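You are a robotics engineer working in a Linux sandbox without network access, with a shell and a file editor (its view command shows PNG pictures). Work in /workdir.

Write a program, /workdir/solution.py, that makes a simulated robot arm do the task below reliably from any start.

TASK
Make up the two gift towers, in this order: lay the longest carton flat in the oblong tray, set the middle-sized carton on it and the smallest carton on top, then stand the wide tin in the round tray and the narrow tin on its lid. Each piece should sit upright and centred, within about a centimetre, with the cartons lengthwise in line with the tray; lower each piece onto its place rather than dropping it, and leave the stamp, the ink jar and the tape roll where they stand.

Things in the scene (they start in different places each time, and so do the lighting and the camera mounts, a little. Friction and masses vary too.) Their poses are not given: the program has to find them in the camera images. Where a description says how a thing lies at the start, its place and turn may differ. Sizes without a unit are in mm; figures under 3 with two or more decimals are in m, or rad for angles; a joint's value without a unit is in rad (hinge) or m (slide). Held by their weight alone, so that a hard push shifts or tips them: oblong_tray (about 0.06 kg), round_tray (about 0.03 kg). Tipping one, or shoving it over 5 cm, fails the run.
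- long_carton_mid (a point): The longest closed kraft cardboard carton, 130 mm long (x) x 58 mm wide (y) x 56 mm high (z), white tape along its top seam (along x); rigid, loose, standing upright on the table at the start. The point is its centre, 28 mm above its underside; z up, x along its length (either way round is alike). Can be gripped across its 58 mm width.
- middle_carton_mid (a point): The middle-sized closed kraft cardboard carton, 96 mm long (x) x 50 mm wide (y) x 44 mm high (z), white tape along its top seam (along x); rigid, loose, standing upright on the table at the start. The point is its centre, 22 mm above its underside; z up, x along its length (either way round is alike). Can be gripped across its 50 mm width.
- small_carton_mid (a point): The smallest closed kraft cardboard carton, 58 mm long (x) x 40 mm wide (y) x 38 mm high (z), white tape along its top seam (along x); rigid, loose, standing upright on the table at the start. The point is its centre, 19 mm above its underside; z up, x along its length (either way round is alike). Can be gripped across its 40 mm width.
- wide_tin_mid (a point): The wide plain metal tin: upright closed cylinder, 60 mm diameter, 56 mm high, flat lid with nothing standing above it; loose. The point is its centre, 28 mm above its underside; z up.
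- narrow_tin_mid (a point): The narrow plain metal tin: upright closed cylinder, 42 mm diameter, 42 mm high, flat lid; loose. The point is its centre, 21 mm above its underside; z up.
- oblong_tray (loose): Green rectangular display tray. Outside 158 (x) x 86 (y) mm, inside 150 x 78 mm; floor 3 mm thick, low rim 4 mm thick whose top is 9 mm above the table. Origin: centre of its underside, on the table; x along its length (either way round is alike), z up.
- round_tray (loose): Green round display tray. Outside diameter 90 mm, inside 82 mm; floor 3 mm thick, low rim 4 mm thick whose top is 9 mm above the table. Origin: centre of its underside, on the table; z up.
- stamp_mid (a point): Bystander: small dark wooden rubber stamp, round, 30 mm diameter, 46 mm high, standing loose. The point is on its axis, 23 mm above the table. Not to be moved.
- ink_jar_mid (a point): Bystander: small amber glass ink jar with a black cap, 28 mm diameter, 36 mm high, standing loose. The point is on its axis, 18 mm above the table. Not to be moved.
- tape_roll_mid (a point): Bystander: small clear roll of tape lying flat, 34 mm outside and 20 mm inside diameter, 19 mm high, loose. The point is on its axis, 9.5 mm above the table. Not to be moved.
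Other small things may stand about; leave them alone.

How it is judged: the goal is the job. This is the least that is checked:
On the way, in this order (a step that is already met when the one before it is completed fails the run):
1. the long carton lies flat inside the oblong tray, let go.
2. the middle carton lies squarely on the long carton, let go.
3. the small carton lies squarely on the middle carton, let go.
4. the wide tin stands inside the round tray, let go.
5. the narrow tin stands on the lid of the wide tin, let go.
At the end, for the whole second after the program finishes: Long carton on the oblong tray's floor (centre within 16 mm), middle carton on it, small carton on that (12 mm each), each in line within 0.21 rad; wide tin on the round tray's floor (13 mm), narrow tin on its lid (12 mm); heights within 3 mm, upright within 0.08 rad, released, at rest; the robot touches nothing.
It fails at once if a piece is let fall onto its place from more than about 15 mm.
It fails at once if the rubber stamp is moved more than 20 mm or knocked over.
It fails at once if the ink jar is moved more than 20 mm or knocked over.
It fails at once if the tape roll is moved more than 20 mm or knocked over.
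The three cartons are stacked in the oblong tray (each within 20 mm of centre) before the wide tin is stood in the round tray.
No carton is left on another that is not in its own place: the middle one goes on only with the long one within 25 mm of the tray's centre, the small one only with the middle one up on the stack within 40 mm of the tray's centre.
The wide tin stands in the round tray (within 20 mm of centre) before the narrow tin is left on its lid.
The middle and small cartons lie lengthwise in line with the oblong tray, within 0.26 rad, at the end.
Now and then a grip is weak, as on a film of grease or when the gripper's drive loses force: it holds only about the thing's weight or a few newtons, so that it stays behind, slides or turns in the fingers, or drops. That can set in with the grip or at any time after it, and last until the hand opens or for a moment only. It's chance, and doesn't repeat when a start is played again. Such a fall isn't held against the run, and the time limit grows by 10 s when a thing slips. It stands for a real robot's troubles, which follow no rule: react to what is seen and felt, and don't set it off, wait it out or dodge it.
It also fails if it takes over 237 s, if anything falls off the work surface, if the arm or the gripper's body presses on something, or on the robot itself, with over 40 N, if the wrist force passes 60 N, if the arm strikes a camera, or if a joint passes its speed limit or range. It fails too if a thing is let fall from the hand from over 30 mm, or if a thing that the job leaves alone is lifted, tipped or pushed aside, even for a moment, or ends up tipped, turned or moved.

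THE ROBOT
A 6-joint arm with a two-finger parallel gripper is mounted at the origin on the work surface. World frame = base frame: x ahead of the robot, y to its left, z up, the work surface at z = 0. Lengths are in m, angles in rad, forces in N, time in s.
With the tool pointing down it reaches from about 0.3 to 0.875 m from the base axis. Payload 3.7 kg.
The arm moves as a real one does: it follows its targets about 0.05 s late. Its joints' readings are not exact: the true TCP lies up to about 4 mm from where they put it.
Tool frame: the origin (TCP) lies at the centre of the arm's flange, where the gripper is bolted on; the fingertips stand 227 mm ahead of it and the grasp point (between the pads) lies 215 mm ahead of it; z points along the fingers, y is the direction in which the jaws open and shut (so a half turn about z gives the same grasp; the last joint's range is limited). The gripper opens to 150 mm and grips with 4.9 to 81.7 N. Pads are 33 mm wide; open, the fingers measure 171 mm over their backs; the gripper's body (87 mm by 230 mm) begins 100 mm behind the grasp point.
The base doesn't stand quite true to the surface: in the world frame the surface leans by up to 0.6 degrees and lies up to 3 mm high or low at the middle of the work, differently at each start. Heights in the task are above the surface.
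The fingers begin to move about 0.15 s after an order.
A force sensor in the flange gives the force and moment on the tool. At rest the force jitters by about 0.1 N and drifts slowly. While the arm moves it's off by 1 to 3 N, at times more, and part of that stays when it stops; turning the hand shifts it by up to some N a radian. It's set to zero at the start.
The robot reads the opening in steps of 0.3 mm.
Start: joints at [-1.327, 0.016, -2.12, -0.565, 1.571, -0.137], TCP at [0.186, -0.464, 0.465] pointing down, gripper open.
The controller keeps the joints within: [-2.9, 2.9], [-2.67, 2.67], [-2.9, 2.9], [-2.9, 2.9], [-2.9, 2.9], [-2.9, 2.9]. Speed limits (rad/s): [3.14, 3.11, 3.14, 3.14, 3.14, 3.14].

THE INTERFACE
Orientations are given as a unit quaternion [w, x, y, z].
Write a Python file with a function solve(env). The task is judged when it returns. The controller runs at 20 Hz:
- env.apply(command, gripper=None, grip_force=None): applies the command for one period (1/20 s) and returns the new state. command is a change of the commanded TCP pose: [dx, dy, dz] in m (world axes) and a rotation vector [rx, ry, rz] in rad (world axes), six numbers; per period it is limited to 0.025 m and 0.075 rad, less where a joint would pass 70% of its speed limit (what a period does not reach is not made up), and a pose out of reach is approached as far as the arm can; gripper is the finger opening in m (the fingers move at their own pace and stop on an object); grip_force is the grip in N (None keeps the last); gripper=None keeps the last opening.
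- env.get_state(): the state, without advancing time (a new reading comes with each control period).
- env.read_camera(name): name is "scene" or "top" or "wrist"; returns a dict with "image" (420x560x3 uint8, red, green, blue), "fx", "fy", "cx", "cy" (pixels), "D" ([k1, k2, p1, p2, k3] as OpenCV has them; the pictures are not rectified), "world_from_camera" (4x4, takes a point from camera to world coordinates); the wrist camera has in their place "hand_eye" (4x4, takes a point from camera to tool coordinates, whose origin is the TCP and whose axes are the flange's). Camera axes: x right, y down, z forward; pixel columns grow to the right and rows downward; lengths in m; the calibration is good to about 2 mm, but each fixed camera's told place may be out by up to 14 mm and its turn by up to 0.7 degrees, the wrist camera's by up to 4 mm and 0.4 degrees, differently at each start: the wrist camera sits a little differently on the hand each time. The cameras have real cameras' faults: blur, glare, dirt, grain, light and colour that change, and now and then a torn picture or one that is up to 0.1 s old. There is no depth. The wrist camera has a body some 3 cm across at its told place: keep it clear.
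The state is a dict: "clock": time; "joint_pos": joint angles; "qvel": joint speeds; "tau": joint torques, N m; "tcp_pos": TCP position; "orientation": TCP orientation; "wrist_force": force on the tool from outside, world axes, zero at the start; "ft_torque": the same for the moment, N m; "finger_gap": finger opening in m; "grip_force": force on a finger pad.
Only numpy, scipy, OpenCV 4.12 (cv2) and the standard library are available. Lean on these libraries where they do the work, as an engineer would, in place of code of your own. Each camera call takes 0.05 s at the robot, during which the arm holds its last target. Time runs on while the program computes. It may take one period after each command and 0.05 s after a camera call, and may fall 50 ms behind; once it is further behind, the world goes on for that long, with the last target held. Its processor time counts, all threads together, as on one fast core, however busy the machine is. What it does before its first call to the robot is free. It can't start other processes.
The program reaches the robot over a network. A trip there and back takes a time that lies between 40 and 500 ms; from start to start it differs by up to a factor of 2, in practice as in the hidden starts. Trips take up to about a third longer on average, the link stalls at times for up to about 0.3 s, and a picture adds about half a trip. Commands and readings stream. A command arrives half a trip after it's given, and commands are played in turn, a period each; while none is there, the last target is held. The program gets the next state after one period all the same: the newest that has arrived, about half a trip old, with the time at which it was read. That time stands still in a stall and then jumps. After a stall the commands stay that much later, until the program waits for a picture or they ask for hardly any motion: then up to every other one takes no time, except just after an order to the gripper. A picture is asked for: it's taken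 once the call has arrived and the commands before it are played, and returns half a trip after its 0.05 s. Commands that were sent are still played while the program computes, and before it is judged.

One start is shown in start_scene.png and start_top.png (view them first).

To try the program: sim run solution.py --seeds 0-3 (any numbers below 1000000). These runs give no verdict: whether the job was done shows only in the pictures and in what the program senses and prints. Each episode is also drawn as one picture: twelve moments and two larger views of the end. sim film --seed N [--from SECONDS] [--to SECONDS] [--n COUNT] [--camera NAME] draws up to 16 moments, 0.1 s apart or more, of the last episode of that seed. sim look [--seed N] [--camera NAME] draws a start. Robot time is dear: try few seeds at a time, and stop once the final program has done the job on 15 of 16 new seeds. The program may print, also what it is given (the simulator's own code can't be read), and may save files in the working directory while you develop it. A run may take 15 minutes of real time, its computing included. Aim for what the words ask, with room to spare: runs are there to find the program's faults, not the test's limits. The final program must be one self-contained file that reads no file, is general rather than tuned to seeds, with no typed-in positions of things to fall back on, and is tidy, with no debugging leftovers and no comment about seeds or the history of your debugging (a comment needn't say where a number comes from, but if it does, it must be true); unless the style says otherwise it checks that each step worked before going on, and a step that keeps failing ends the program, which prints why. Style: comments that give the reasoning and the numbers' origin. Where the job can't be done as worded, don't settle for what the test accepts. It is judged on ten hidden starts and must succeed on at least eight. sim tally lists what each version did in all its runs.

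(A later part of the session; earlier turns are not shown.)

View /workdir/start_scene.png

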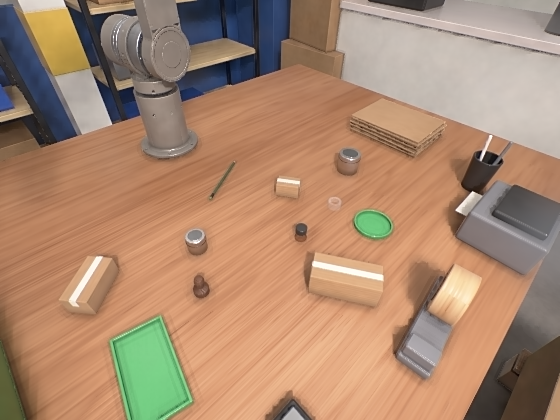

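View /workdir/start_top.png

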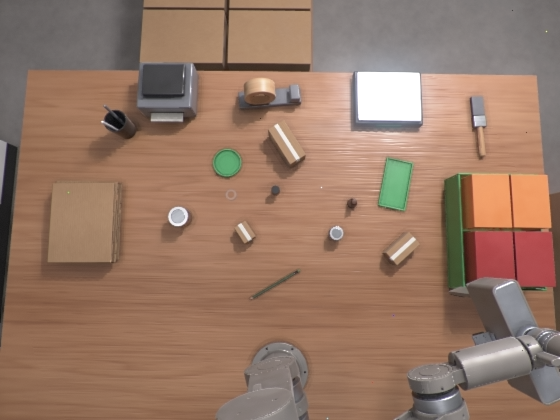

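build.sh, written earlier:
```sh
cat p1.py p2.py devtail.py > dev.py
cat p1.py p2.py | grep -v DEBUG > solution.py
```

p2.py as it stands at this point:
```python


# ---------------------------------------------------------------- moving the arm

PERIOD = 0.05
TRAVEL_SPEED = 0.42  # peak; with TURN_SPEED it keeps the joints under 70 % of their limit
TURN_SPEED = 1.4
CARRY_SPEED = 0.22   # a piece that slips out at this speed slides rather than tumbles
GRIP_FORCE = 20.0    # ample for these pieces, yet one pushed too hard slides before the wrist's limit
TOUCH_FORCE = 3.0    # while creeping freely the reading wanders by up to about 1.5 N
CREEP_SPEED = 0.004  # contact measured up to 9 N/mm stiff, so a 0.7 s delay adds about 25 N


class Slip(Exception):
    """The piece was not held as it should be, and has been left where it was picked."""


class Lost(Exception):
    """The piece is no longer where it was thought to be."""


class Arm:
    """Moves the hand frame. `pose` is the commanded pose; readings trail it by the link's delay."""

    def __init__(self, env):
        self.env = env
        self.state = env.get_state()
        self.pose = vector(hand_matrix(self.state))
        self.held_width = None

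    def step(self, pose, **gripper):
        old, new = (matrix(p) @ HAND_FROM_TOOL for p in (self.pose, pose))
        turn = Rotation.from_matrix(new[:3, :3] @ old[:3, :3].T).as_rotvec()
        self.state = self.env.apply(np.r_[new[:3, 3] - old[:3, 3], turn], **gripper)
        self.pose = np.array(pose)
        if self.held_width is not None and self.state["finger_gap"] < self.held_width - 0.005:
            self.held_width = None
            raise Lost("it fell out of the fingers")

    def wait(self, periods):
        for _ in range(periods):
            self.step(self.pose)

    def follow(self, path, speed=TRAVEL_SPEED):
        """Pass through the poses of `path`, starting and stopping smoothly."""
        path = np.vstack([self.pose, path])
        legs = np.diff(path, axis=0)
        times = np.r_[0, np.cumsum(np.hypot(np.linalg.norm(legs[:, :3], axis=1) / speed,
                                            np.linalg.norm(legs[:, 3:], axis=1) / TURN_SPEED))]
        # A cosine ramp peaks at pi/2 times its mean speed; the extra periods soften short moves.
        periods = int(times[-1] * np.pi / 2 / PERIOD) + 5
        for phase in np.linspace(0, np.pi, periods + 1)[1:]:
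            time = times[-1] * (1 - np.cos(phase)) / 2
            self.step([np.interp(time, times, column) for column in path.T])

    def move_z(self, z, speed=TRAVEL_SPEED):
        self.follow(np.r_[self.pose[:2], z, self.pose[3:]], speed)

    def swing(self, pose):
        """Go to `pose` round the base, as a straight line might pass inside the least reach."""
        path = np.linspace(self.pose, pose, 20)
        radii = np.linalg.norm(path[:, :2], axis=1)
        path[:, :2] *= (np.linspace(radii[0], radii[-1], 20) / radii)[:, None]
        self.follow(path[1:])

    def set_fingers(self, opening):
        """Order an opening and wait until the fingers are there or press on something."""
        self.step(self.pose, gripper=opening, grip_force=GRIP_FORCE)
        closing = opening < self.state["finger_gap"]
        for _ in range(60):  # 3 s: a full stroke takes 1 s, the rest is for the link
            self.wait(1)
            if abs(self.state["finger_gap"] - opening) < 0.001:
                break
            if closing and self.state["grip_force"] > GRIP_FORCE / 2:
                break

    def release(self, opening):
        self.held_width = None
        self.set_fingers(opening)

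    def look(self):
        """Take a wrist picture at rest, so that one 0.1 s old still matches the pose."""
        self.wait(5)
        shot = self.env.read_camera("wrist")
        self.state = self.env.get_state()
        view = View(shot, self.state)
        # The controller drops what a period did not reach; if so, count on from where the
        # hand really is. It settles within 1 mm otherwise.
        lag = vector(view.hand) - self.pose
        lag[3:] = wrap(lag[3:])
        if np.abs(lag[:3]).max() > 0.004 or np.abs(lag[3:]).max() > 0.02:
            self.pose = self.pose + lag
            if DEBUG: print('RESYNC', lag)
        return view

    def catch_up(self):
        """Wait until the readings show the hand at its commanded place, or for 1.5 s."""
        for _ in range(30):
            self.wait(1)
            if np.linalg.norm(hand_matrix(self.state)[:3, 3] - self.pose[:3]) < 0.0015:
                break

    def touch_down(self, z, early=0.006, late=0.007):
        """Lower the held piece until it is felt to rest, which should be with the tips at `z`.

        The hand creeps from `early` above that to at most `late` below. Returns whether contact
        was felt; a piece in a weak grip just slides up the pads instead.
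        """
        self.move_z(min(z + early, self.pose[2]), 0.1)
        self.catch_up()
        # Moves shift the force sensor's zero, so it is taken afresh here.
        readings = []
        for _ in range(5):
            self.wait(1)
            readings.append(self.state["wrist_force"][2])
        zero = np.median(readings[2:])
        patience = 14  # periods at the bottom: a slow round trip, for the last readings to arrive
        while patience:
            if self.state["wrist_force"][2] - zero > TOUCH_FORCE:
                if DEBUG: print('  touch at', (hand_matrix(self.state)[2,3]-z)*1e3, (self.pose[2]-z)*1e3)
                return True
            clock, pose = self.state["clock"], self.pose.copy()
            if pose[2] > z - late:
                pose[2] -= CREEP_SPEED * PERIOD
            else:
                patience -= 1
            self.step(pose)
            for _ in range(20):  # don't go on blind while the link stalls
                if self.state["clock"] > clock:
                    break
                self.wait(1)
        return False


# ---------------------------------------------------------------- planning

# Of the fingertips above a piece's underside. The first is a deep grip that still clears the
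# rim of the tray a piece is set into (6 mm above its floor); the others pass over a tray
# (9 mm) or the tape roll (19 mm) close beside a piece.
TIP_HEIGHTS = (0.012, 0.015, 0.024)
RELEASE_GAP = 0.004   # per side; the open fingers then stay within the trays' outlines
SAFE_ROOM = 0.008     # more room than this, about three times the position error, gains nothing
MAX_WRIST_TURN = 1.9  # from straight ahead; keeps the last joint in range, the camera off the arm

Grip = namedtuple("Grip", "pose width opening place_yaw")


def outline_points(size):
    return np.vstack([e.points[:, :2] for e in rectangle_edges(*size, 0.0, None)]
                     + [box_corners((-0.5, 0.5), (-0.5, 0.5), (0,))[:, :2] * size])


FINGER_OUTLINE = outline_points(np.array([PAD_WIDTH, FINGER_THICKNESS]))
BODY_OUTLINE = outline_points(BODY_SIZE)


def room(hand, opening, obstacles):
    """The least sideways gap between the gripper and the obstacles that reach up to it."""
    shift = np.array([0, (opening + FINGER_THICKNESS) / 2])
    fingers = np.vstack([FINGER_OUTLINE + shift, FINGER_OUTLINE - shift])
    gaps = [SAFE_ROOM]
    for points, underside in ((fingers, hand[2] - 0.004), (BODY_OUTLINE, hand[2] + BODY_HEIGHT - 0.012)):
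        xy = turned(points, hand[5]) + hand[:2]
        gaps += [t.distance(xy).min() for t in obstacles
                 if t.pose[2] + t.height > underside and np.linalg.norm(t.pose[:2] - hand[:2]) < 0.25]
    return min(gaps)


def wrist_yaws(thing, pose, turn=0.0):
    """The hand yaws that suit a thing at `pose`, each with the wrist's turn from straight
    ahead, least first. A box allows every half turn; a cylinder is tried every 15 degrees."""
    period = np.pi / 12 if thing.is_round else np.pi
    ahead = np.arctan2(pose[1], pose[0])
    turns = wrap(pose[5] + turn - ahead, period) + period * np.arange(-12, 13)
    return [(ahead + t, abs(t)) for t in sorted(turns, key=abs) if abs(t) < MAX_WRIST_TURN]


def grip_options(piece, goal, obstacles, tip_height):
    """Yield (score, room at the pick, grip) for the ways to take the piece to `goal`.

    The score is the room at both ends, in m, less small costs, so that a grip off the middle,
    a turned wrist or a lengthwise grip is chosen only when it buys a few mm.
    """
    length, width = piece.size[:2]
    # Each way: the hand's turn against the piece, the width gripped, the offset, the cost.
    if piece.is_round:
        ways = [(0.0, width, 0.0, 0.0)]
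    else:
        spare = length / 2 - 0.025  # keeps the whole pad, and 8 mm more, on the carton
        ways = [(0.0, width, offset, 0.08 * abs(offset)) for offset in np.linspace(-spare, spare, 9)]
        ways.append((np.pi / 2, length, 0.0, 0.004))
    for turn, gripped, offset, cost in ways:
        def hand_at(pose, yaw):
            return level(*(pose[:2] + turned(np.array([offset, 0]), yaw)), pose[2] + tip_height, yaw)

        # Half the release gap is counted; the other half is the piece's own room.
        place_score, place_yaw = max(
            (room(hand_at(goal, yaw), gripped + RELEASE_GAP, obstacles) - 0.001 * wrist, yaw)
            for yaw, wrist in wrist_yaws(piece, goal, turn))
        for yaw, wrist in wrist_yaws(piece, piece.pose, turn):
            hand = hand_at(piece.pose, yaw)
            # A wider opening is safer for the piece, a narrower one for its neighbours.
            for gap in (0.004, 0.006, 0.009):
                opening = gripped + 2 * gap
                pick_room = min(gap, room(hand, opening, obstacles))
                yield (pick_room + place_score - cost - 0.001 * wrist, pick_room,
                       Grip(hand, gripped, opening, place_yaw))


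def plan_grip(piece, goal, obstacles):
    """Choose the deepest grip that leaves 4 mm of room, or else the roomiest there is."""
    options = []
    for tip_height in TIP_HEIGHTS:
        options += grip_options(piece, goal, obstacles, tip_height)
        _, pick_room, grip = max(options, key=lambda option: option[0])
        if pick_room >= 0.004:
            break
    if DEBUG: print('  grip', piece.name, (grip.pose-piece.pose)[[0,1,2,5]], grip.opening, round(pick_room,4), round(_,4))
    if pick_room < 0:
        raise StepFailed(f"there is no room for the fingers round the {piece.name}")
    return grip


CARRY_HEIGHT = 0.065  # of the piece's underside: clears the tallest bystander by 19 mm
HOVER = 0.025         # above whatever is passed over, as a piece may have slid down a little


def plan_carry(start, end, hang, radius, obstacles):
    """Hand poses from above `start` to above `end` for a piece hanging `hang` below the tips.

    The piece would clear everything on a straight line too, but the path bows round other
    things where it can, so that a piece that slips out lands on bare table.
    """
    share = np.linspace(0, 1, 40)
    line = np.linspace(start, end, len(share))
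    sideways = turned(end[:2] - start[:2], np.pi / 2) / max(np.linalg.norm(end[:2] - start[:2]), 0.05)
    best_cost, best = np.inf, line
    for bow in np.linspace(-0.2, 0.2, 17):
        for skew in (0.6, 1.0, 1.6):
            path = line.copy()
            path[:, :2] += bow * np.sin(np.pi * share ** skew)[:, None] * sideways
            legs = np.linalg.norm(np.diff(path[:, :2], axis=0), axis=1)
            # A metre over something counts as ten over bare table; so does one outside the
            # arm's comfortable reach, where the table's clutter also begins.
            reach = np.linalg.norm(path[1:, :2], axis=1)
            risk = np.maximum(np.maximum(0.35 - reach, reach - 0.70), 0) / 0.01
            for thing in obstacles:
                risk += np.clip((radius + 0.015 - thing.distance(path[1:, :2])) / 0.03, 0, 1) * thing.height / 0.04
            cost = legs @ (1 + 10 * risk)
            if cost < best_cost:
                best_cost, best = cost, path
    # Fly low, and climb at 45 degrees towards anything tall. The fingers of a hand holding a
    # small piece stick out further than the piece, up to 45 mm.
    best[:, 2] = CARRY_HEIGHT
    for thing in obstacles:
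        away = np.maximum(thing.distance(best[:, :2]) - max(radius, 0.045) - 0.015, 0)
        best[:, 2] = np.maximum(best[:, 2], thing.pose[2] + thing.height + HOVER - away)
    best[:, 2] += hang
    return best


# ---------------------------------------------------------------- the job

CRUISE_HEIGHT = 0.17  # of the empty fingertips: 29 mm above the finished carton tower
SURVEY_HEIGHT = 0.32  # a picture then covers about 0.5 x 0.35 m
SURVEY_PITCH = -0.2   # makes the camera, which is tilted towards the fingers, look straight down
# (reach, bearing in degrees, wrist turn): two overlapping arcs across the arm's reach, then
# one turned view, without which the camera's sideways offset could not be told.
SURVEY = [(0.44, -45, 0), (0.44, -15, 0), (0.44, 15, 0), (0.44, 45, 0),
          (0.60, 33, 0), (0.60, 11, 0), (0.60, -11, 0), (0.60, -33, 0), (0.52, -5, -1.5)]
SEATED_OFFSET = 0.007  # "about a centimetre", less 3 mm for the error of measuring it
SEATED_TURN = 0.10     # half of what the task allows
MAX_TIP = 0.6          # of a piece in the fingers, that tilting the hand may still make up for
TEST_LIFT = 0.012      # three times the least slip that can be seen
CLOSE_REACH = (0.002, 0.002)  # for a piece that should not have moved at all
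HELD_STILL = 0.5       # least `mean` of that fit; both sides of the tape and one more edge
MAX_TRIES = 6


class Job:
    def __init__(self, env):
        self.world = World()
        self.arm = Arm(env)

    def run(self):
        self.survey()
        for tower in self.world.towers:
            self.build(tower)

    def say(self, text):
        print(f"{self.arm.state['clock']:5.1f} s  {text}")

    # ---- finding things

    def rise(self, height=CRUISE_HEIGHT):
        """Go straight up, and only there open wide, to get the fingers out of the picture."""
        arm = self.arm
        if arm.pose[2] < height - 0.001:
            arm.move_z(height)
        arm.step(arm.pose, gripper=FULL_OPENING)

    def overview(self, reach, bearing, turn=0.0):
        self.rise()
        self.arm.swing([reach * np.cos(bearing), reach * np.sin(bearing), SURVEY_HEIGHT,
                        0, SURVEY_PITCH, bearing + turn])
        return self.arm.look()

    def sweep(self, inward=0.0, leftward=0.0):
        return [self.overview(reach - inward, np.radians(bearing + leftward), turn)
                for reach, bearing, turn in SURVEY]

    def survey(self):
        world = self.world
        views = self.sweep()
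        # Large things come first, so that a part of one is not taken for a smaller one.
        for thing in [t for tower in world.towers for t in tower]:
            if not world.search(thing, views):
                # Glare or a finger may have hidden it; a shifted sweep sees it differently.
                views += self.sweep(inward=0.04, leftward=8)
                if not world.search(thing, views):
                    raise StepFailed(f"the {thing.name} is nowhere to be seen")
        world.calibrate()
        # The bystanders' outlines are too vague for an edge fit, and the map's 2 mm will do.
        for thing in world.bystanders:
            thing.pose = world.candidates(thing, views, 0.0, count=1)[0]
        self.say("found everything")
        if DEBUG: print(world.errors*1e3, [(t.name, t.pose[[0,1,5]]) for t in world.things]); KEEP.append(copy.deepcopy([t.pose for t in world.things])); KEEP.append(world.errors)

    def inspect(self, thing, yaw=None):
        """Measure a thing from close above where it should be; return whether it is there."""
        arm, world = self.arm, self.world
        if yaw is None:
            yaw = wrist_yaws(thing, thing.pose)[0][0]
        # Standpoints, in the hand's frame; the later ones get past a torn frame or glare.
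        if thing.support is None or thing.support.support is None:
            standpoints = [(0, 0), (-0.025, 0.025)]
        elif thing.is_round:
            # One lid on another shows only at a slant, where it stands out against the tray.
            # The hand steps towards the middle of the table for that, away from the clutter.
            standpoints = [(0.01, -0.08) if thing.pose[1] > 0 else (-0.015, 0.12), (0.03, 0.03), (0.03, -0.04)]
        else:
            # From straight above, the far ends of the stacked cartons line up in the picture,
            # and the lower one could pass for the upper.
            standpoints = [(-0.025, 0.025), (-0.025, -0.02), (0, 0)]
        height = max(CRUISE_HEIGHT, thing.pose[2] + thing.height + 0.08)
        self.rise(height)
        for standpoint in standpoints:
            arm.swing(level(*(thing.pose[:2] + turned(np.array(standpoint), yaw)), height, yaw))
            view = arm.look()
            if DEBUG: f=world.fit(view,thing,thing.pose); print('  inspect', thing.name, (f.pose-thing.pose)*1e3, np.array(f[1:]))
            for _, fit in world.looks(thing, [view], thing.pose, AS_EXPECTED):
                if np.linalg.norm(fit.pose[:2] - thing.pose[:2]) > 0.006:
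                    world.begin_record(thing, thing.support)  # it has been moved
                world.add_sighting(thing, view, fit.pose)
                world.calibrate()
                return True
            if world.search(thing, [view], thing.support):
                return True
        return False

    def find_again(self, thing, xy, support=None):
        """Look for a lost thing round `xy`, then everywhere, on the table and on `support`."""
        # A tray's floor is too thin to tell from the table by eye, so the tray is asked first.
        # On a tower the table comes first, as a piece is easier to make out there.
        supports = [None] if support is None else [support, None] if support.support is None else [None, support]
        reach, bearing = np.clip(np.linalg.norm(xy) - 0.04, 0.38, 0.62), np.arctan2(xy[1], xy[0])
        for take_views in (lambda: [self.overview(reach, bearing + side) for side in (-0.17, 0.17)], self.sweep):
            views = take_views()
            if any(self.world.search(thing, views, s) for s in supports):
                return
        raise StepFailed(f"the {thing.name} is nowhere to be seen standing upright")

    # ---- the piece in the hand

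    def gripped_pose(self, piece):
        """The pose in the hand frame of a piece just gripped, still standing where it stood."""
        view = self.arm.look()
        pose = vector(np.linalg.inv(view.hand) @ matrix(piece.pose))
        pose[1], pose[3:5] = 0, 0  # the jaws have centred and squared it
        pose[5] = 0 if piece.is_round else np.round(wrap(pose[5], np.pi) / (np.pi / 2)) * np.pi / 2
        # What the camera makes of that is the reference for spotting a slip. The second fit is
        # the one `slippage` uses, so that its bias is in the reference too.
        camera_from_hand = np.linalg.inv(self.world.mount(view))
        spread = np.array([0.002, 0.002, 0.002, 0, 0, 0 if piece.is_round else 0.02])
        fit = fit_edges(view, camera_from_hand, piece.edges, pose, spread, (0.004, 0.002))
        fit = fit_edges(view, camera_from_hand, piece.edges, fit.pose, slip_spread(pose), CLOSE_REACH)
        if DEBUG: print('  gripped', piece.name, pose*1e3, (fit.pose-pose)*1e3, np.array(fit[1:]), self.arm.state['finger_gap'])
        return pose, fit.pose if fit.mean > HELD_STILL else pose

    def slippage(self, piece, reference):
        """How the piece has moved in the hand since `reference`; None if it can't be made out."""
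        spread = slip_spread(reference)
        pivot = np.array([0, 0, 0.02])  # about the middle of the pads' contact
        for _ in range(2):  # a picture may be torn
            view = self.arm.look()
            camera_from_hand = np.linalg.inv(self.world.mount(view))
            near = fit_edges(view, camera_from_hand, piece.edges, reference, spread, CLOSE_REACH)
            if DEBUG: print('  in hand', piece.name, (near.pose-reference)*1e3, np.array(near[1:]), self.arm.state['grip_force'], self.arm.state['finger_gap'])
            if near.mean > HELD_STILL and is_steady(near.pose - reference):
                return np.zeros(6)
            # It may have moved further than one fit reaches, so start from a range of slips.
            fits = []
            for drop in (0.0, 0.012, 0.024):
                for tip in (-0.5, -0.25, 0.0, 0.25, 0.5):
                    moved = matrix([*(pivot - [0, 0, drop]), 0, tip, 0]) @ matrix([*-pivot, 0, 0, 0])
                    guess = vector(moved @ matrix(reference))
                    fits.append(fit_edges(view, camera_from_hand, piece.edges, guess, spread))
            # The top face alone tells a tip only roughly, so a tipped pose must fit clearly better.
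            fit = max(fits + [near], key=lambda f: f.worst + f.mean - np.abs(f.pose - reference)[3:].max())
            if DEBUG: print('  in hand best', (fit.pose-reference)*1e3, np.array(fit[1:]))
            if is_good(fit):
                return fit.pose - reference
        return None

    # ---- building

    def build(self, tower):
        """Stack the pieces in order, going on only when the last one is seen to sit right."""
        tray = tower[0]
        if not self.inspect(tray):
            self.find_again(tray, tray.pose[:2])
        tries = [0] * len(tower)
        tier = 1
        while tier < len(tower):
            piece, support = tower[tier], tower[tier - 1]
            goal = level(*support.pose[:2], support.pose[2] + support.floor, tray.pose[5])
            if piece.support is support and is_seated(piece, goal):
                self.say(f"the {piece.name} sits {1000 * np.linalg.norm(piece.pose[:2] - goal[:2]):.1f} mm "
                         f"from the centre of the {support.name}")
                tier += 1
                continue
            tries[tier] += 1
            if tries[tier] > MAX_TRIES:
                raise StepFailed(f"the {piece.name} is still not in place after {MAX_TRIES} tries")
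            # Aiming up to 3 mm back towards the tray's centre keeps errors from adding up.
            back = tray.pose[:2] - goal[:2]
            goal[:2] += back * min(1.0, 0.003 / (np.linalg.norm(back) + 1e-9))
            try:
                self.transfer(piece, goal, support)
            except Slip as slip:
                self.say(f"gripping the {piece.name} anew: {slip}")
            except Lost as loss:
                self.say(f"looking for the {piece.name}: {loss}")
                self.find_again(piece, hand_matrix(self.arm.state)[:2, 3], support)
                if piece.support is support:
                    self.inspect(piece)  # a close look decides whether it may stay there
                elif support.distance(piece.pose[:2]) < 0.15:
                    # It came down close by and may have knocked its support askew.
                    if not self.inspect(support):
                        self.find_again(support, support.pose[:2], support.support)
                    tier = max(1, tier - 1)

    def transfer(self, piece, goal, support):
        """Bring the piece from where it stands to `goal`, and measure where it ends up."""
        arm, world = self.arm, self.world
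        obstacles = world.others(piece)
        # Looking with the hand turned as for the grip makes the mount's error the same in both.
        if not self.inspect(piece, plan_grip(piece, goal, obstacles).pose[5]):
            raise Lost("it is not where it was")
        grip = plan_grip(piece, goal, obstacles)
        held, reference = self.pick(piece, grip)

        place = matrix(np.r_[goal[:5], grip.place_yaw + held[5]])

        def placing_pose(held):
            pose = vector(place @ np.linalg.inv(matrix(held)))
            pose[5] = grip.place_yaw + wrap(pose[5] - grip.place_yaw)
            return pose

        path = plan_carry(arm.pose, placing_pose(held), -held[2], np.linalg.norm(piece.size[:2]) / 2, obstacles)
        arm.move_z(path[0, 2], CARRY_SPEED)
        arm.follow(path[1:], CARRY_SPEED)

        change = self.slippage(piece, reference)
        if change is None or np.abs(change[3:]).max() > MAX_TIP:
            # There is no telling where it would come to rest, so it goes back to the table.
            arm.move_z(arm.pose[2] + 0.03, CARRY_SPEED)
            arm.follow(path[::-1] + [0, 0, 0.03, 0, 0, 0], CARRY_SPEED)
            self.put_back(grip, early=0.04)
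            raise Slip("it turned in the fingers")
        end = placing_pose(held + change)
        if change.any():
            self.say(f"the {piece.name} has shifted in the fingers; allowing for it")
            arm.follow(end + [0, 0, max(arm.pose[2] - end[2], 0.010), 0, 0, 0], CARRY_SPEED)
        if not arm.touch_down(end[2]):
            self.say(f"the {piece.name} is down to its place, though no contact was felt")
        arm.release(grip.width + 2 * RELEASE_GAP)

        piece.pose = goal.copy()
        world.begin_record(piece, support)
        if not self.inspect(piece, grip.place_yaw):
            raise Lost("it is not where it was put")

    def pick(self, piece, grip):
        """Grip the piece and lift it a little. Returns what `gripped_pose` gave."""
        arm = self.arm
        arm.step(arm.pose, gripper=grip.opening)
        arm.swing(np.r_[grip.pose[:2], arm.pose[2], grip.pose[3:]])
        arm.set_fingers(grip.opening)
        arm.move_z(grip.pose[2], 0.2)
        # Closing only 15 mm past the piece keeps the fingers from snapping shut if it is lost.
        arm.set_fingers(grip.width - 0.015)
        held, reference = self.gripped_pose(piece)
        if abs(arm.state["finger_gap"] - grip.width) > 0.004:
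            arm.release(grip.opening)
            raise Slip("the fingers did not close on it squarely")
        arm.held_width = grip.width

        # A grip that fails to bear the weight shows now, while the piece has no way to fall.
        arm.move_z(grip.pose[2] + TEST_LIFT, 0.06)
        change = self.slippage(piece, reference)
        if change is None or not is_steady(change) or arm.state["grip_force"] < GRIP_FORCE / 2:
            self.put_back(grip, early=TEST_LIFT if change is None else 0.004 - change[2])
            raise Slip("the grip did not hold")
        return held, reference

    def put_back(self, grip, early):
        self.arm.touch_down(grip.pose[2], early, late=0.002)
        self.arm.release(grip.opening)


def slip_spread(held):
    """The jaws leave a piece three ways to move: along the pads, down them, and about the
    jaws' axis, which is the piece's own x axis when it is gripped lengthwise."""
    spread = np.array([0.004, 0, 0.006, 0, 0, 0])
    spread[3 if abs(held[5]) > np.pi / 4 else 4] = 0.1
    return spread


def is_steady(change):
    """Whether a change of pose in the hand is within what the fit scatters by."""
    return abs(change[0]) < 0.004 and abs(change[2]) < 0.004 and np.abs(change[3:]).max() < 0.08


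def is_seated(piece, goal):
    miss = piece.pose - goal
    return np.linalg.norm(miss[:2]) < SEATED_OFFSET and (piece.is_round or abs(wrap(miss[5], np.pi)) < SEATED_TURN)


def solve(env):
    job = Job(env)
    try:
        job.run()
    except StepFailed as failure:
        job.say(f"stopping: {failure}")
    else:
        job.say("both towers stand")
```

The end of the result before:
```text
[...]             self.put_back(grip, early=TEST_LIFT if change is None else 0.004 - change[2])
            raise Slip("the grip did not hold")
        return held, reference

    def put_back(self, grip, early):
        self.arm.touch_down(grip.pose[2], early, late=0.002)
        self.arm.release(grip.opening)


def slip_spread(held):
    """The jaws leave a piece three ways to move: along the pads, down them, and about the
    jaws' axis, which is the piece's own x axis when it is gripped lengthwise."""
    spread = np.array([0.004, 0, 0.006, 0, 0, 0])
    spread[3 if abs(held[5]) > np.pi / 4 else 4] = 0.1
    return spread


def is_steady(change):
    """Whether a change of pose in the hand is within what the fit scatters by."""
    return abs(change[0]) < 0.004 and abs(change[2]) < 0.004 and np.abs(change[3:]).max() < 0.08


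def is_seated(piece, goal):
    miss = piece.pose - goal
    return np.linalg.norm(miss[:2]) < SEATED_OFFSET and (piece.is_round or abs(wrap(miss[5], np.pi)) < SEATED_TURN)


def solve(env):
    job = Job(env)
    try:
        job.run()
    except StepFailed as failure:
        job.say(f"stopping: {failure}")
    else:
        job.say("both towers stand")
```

```bash
cd /workdir; python3 - <<'E'
def rep(a,b):
    global s
    assert a in s,a
    s=s.replace(a,b)
s=open('p2.py').read()
a=s.index("def outline_points"); b=s.index("def room(")
s=s[:a]+'''def patch(length, width, step):
    """Points that cover a rectangle, its edges included."""
    xs, ys = (np.linspace(-side / 2, side / 2, int(side / step) + 2) for side in (length, width))
    return box_corners(xs, ys, (0,))[:, :2]


FINGER_PATCH = patch(PAD_WIDTH, FINGER_THICKNESS, 0.004)
BODY_PATCH = patch(*BODY_SIZE, 0.010)


'''+s[b:]
rep("FINGER_OUTLINE","FINGER_PATCH"); rep("BODY_OUTLINE","BODY_PATCH")
rep('''    gaps = [SAFE_ROOM]
''','''    gaps = [SAFE_ROOM]
    # Heights are good to about 4 mm. The body, whose underside is not known in detail, gets 12.
''')
rep('self.state["grip_force"] > GRIP_FORCE / 2:\n                break','self.state["grip_force"] > 2.0:  # it reads zero until the pads touch\n                break')
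rep("# ample for these pieces, yet one pushed too hard slides before the wrist's limit","# carries every piece, and limits how hard one can be pressed down")
rep("# a piece that slips out at this speed slides rather than tumbles","# slow enough for a piece that slips out over bare table to land upright")
rep("It settles within 1 mm otherwise","It settles within about 1 mm otherwise")
rep('''        path = plan_carry(arm.pose, placing_pose(held), -held[2], np.linalg.norm(piece.size[:2]) / 2, obstacles)''','''        radius = np.linalg.norm(piece.size[:2]) / 2 + abs(held[0])
        path = plan_carry(arm.pose, placing_pose(held), -held[2], radius, obstacles)''')
a=s.index("        # Half the release gap"); b=s.index("        for yaw, wrist in wrist_yaws(piece, piece.pose")
s=s[:a]+'''        places = [(room(hand_at(goal, yaw), gripped + 2 * RELEASE_GAP, obstacles), wrist, yaw)
                  for yaw, wrist in wrist_yaws(piece, goal, turn)]
        place_room, place_wrist, place_yaw = max(places, key=lambda place: place[0] - 0.001 * place[1])
'''+s[b:]
rep('''                yield (pick_room + place_score - cost - 0.001 * wrist, pick_room,
                       Grip(hand, gripped, opening, place_yaw))''','''                least = min(pick_room, place_room)
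                score = least + 0.2 * (pick_room + place_room) - cost - 0.001 * (wrist + place_wrist)
                yield score, least, Grip(hand, gripped, opening, place_yaw)''')
rep("(score, room at the pick, grip)","(score, least room, grip)")
rep('''The score is the room at both ends, in m, less small costs, so that a grip off the middle,
    a turned wrist or a lengthwise grip is chosen only when it buys a few mm.''','''The score is mainly the room at the tighter end of the trip, in m, less small costs, so that
    a grip off the middle, a turned wrist or a lengthwise grip is chosen only when it buys a few mm.''')
rep("_, pick_room, grip = max","_, least_room, grip = max"); rep("if pick_room >= 0.004","if least_room >= 0.004"); rep("if pick_room < 0:","if least_room < 0:"); rep("round(pick_room,4)","round(least_room,4)")
rep("# per side; the open fingers then stay within the trays' outlines","# per side; the open fingers then hardly stick out over a tray's outline")
rep('''            # A metre over something counts as ten over bare table; so does one outside the
            # arm's comfortable reach, where the table's clutter also begins.''','''            # A stretch over something 40 mm tall counts tenfold, and so does one 10 mm outside
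            # the arm's comfortable reach, beyond which the table's clutter also begins.''')
open('p2.py','w').write(s)
E
sh build.sh
cat > force.py <<'E'
# development only: force unusual grips
_go=grip_options
def grip_options(piece,goal,obs,tip):
    for sc,l,g in _go(piece,goal,obs,tip):
        off=np.linalg.norm(g.pose[:2]-piece.pose[:2])
        if MODE=='length' and not piece.is_round and g.width>piece.size[1]+.001: sc+=.02
        if MODE=='offset': sc+=.2*off
        yield sc,l,g
_fo=Arm.follow; _seen=set()
def _f2(self,path,speed=TRAVEL_SPEED):
    r=_fo(self,path,speed)
    if MODE=='offset' and self.held_width and np.ndim(path)==2 and len(path)>30 and self.held_width not in _seen:
        w=self.held_width; _seen.add(w); print('INJECT weak',w)
        if w in (0.058,0.05):
            self.step(self.pose,grip_force=4.9); self.wait(10); self.step(self.pose,grip_force=20); self.wait(5)
        else:
            self.step(self.pose,gripper=w+.002); self.wait(8); self.step(self.pose,gripper=w-.015); self.wait(15)
    return r
Arm.follow=_f2
E
(cat dev.py; echo "MODE='length'"; cat force.py) > inj1.py; (cat dev.py; echo "MODE='offset'"; cat force.py) > inj2.py
sim run inj1.py --seeds 3 > log1.txt & sim run inj2.py --seeds 4 > log2.txt & sim run dev.py --seeds 17,31 > log3.txt; wait; cat log1.txt log2.txt | grep -v '^        ' | cut -c1-150;  grep -E '^seed|peaks| s  |saved|best|RESYNC|Error|gripped' log3.txt | cut -c1-150
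```

```text
seed 3: ran (131.03 s, 5.58 s of it while the program computed)
  peaks (forces smoothed over 0.04 s; joint_speed as a share of its limit): {'wrist_N': 9.78, 'joint_speed': 0.44}
  printed:
     17.4 s  found everything
    [ 0.877 -0.301  0.655  0.558  1.004 -2.404  1.613  1.613  3.079] [('oblong tray', array([ 0.602, -0.343,  0.063])), ('long carton', array([ 0.497,
      inspect oblong tray [ 0.222 -1.085  2.412  0.     0.    -4.925] [1. 1. 1.]
      grip long carton [0.    0.    0.012 1.571] 0.148 0.008 0.0255
      inspect long carton [ 0.988  0.129  0.972  0.     0.    -0.232] [1.    0.944 1.   ]
      grip long carton [0.    0.    0.012 1.571] 0.148 0.008 0.0255
      gripped long carton [   -0.12      0.      -12.208     0.        0.    -1570.796] [  0.366  -0.003   1.871 -11.531   0.     -3.28 ] [1.    0.825
      in hand long carton [-0.146  0.    -0.005 -2.661  0.     0.   ] [1.    0.807 0.   ] 19.978449940681458 0.12993
      in hand long carton [-0.764  0.    -1.788  4.404  0.     0.   ] [1.    0.974 0.   ] 19.979391396045685 0.12993
      touch at 2.7964666304258685 1.0000000000000286
      inspect long carton [-0.165 -1.768  3.636  0.     0.     1.243] [1.    0.868 1.   ]
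     44.4 s  the long carton sits 1.1 mm from the centre of the oblong tray
      grip middle carton [0.    0.    0.012 1.571] 0.114 0.008 0.0258
      inspect middle carton [ 1.1   -0.721  2.968  0.     0.     1.464] [1.    0.908 1.   ]
      grip middle carton [0.    0.    0.012 1.571] 0.114 0.008 0.0258
      gripped middle carton [   -0.144     0.      -12.237     0.        0.    -1570.796] [  0.662   0.003   3.008 -10.461   0.      5.442] [1. 1. 0.]
      in hand middle carton [0.071 0.    0.067 1.074 0.    0.   ] [1.    0.978 0.   ] 19.995853006839752 0.09577
      in hand middle carton [-0.489  0.    -4.422 37.416  0.     0.   ] [1.    0.978 0.   ] 19.99563217163086 0.09577
      in hand best [-2.915  0.    -7.035  6.436  0.    -0.   ] [1.    0.968 0.   ]
     59.0 s  the middle carton has shifted in the fingers; allowing for it
      touch at -5.676928819294935 -7.000000000000367
      inspect middle carton [-0.072 -4.352  2.079  0.     0.    -1.608] [1.    0.872 1.   ]
     66.1 s  the middle carton sits 3.1 mm from the centre of the long carton
      grip small carton [0.    0.    0.012 1.571] 0.076 0.008 0.0251
      inspect small carton [ 1.012 -0.114  3.101  0.     0.    -9.189] [1.    0.969 1.   ]
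      grip small carton [0.    0.    0.012 1.571] 0.076 0.008 0.0251
      gripped small carton [   -0.177     0.      -12.231     0.        0.    -1570.796] [ 0.942  0.001  1.885 12.121  0.    -4.184] [1.    0.971 0.  
      in hand small carton [ 1.108  0.     1.334 14.52   0.     0.   ] [1.    0.971 0.   ] 19.94172692298889 0.057949999999999995
      in hand small carton [ 1.447  0.    -4.46  49.596  0.     0.   ] [1. 1. 0.] 20.000108778476715 0.057949999999999995
      in hand best [-1.348  0.    -9.452 24.47   0.    -0.   ] [1. 1. 0.]
     81.1 s  the small carton has shifted in the fingers; allowing for it
      touch at -5.654433508580442 -7.000000000000367
      inspect small carton [ 0.07  -3.194  1.977  0.     0.     4.713] [1.    0.933 1.   ]
     88.3 s  the small carton sits 0.4 mm from the centre of the middle carton
      inspect round tray [ 0.278 -0.001  0.175  0.     0.     0.   ] [1. 1. 1.]
      grip wide tin [ 0.     0.     0.012 -0.524] 0.078 0.008 0.0111
      inspect wide tin [ 0.326  0.224 -3.555  0.     0.     0.   ] [1. 1. 1.]
      grip wide tin [ 0.     0.     0.012 -0.524] 0.078 0.008 0.0111
      gripped wide tin [ -0.181   0.    -12.192   0.      0.      0.   ] [-0.399 -0.418 -1.796  0.    -5.672  0.   ] [1. 1. 0.] 0.05978
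      in hand wide tin [ 0.079  0.    -1.352  0.    -6.664  0.   ] [1. 1. 0.] 19.995557069778442 0.05978
      in hand wide tin [-0.226  0.    -0.349  0.     4.575  0.   ] [1. 1. 0.] 19.995323717594147 0.05978
      touch at 2.649573443881191 0.8000000000000298
      inspect wide tin [ 0.679 -0.124 -1.178  0.     0.     0.   ] [1. 1. 1.]
    112.7 s  the wide tin sits 0.9 mm from the centre of the round tray
      grip narrow tin [ 0.     0.     0.012 -0.   ] 0.06 0.008 0.0111
      inspect narrow tin [-0.465  0.353 -3.33   0.     0.     0.   ] [1. 1. 1.]
      grip narrow tin [ 0.     0.     0.012 -0.   ] 0.06 0.008 0.0111
      gripped narrow tin [ -0.211   0.    -12.26    0.      0.      0.   ] [ -0.547  -0.176  -2.367   0.    -14.554   0.   ] [1. 1. 1.] 0.041479999999
      in hand narrow tin [ 0.12   0.    -0.126  0.    -4.004  0.   ] [1. 1. 1.] 19.99999612569809 0.041479999999999996
      in hand narrow tin [ 0.002  0.    -1.098  0.    -5.82   0.   ] [1. 1. 1.] 20.000043511390686 0.041479999999999996
      touch at 1.1161695840984227 -1.200000000000201
      inspect narrow tin [-0.141  0.927 -3.303  0.     0.     0.   ] [0.917 0.979 1.   ]
    129.4 s  the narrow tin sits 0.6 mm from the centre of the wide tin
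    129.4 s  both towers stand
    saved data/run_37820.pkl
seed 3 drawn, picture: /workdir/pics/film_27_3.png
1 run
seed 4: ran (133.85 s, 6.4 s of it while the program computed)
  peaks (forces smoothed over 0.04 s; joint_speed as a share of its limit): {'wrist_N': 12.97, 'joint_speed': 0.44}
  printed:
     18.5 s  found everything
    [ 0.398  0.085  0.569 -0.351  1.115  1.028  1.34  -1.36   1.548] [('oblong tray', array([ 0.617,  0.248, -0.292])), ('long carton', array([ 0.568,
      inspect oblong tray [-0.267 -0.262  1.08   0.     0.    -0.291] [1. 1. 1.]
      grip long carton [-0.038  0.011  0.012  0.   ] 0.076 0.008 0.0149
      inspect long carton [-0.014 -0.046  0.965  0.     0.     2.174] [1.    0.816 1.   ]
      grip long carton [-0.038  0.011  0.012 -0.   ] 0.076 0.008 0.0149
      gripped long carton [ 39.503   0.    -12.722   0.      0.      0.   ] [ 0.102 -0.68   2.018  0.    -2.166  1.823] [1.   0.75 0.  ] 0.05794999999
      in hand long carton [ 0.025  0.    -3.188  0.    39.072  0.   ] [1.    0.723 0.   ] 19.999854862689972 0.057949999999999995
    INJECT weak 0.058
      in hand long carton [ 0.062  0.    -3.398  0.    40.117  0.   ] [1.    0.796 0.   ] 19.999675154685974 0.057949999999999995
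      touch at 4.649098507639369 1.8000000000000274
      inspect long carton [ 0.801 -0.047  2.086  0.     0.     5.65 ] [1.    0.688 1.   ]
     44.1 s  the long carton sits 0.5 mm from the centre of the oblong tray
      grip middle carton [-0.006 -0.022  0.012  0.   ] 0.068 0.008 0.0124
      inspect middle carton [0.783 2.282 3.475 0.    0.    0.951] [1.    0.793 1.   ]
      grip middle carton [-0.006 -0.022  0.012  0.   ] 0.068 0.008 0.0124
      gripped middle carton [ 22.71   0.   -12.77   0.     0.    -0.  ] [ 1.653 -0.453  1.584  0.    -1.146  5.614] [1.    0.923 0.   ] 0.050019999999
      in hand middle carton [-0.263  0.    -0.201  0.     5.395  0.   ] [1.    0.932 0.   ] 19.97016280889511 0.050019999999999995
    INJECT weak 0.05
      in hand middle carton [-0.655  0.    -1.141  0.    10.227  0.   ] [0.842 0.682 0.   ] 19.989067912101746 0.050019999999999995
      touch at -0.5265793003837865 -3.200000000000258
      inspect middle carton [ 1.988 -0.771  6.586  0.     0.     4.909] [0.974 0.859 1.   ]
     63.1 s  the middle carton sits 1.1 mm from the centre of the long carton
      grip small carton [-0.004 -0.001  0.012  0.   ] 0.057999999999999996 0.008 0.0108
      inspect small carton [0.791 0.287 3.021 0.    0.    6.23 ] [1.    0.838 1.   ]
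      grip small carton [-0.004 -0.001  0.012  0.   ] 0.057999999999999996 0.008 0.0108
      gripped small carton [  3.483   0.    -12.842   0.      0.      0.   ] [ 1.203 -0.465  0.571  0.     2.991  1.828] [1.    0.911 1.   ] 0.039955
      in hand small carton [-0.125  0.     0.045  0.     2.864  0.   ] [1.    0.885 1.   ] 19.98017817735672 0.039955
    INJECT weak 0.04
     75.1 s  looking for the small carton: it fell out of the fingers
      inspect small carton [ 0.059  0.104  0.955  0.     0.    -1.623] [0.933 0.722 1.   ]
     82.3 s  the small carton sits 3.2 mm from the centre of the middle carton
      inspect round tray [-0.806  0.412 -1.002  0.     0.     0.   ] [1. 1. 1.]
      grip wide tin [ 0.     0.     0.012 -0.524] 0.078 0.008 0.0111
      inspect wide tin [0.007 0.496 0.074 0.    0.    0.   ] [1. 1. 1.]
      grip wide tin [ 0.     0.     0.012 -0.524] 0.078 0.008 0.0111
      gripped wide tin [ -0.561   0.    -12.698   0.      0.      0.   ] [-0.262 -0.376  1.107  0.     4.379  0.   ] [1. 1. 0.] 0.05978
      in hand wide tin [-0.007  0.     0.298  0.     1.64   0.   ] [1. 1. 0.] 19.990271975086955 0.05978
    INJECT weak 0.06
     96.1 s  looking for the wide tin: it fell out of the fingers
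      inspect wide tin [-1.24   1.143 -0.623  0.     0.     0.   ] [1. 1. 1.]
      grip wide tin [ 0.     0.     0.012 -0.262] 0.078 0.008 0.0111
      inspect wide tin [-1.046  0.201 -2.201  0.     0.     0.   ] [1. 1. 1.]
      grip wide tin [ 0.     0.     0.012 -0.262] 0.078 0.008 0.0111
      gripped wide tin [ -0.41    0.    -12.585   0.      0.      0.   ] [-1.187  0.089 -0.053  0.    -8.546  0.   ] [1. 1. 0.] 0.05978
      in hand wide tin [ 0.441  0.    -0.563  0.    -9.197  0.   ] [1. 1. 0.] 19.988321566488594 0.05978
      in hand wide tin [  0.504   0.     -0.707   0.    -10.584   0.   ] [1. 1. 0.] 19.988648177823052 0.05978
      touch at -0.5099325357342775 -2.999999999999956
      inspect wide tin [ 5.773 -1.84  -0.815  0.     0.     0.   ] [1. 1. 1.]
    116.5 s  the wide tin sits 6.2 mm from the centre of the round tray
      grip narrow tin [ 0.     0.     0.012 -0.262] 0.06 0.008 0.011
      inspect narrow tin [-1.091 -0.523 -2.374  0.     0.     0.   ] [1. 1. 1.]
      grip narrow tin [ 0.     0.     0.012 -0.262] 0.06 0.008 0.011
      gripped narrow tin [ -0.461   0.    -12.619   0.      0.      0.   ] [ -0.476  -0.24   -2.572   0.    -12.226   0.   ] [1. 1. 1.] 0.041479999999
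      in hand narrow tin [ 0.089  0.    -0.199  0.    -3.583  0.   ] [1. 1. 1.] 19.99539703130722 0.041479999999999996
    INJECT weak 0.042
      in hand narrow tin [ -0.029   0.     -1.416   0.    -19.062   0.   ] [0.143 0.276 1.   ] 19.999544844031334 0.041174999999999996
      in hand best [   7.355    0.     -19.164    0.    -141.43     0.   ] [0.833 0.958 1.   ]
    127.2 s  the narrow tin has shifted in the fingers; allowing for it
      touch at 6.403241340529068 2.599999999999908
      inspect narrow tin [-1.215 -1.965 -2.064  0.     0.     0.   ] [0.917 0.979 1.   ]
    132.3 s  the narrow tin sits 3.6 mm from the centre of the wide tin
    132.3 s  both towers stand
    saved data/run_1703.pkl
seed 4 drawn, picture: /workdir/pics/film_30_4.png
1 run
seed 17: ran (140.42 s, 5.33 s of it while the program computed)
  peaks (forces smoothed over 0.04 s; joint_speed as a share of its limit): {'wrist_N': 14.53, 'joint_speed': 0.48}
     20.1 s  found everything
      gripped long carton [ -0.704   0.    -12.779   0.      0.      0.   ] [-1.466 -0.146 -0.346  0.     6.598 -0.576] [1.    0.886 0.   ] 0.05794999
     50.5 s  the long carton sits 1.8 mm from the centre of the oblong tray
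      gripped middle carton [ -0.599   0.    -12.679   0.      0.     -0.   ] [  0.321   0.383   1.903   0.    -10.91   -0.824] [1.    0.974 0.   ] 0.
     69.2 s  the middle carton sits 0.7 mm from the centre of the long carton
      gripped small carton [ -0.309   0.    -12.778   0.      0.     -0.   ] [ 2.96   0.209  0.461  0.    13.706  0.356] [1.    0.833 0.   ] 0.039955
     88.9 s  the small carton sits 0.6 mm from the centre of the middle carton
      gripped wide tin [ -0.388   0.    -12.736   0.      0.      0.   ] [-0.222 -0.05  -1.154  0.    -5.653  0.   ] [0.909 0.955 0.   ] 0.05978
    114.6 s  the wide tin sits 2.4 mm from the centre of the round tray
      gripped narrow tin [ -0.472   0.    -12.683   0.      0.      0.   ] [-0.729  0.55  -1.66   0.    -9.347  0.   ] [1. 1. 1.] 0.041479999999999996
    138.9 s  the narrow tin sits 0.3 mm from the centre of the wide tin
    138.9 s  both towers stand
    saved data/run_98651.pkl
seed 31: ran (137.62 s, 5.45 s of it while the program computed)
  peaks (forces smoothed over 0.04 s; joint_speed as a share of its limit): {'wrist_N': 11.26, 'joint_speed': 0.54}
     18.0 s  found everything
      gripped long carton [ -0.302   0.    -12.495   0.      0.     -0.   ] [ 1.917 -0.249  2.287  0.     5.305  1.128] [1.    0.811 0.   ] 0.05794999
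     45.2 s  the long carton sits 1.9 mm from the centre of the oblong tray
      gripped middle carton [ -0.57    0.    -12.848   0.      0.     -0.   ] [-0.272 -0.897  0.148  0.     0.403  3.353] [0.947 0.737 0.   ] 0.050019
     66.3 s  the middle carton sits 0.5 mm from the centre of the long carton
      gripped small carton [ -0.657   0.    -12.94    0.      0.      0.   ] [-0.841 -0.756  0.044  0.    -0.501  2.359] [1.    0.983 0.   ] 0.039955
      in hand best [  0.495   0.    -12.481   0.    -10.448   0.   ] [1.    0.933 1.   ]
     80.4 s  gripping the small carton anew: the grip did not hold
      gripped small carton [ -0.604   0.    -12.913   0.      0.      0.   ] [-1.131 -0.822  0.034  0.     1.195  3.143] [1.    0.983 0.   ] 0.039955
     98.1 s  the small carton sits 0.3 mm from the centre of the middle carton
      gripped wide tin [ -0.539   0.    -12.763   0.      0.      0.   ] [-0.216 -0.971 -1.039  0.    -1.627  0.   ] [1. 1. 0.] 0.05978
    121.3 s  the wide tin sits 1.4 mm from the centre of the round tray
      gripped narrow tin [ -0.329   0.    -12.702   0.      0.      0.   ] [  0.155  -0.768  -2.157   0.    -21.596   0.   ] [1. 1. 1.] 0.041479999999
    136.1 s  the narrow tin sits 0.9 mm from the centre of the wide tin
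    136.1 s  both towers stand
    saved data/run_79444.pkl
seed 17 drawn, picture: /workdir/pics/film_29_17.png
seed 31 drawn, picture: /workdir/pics/film_29_31.png
```

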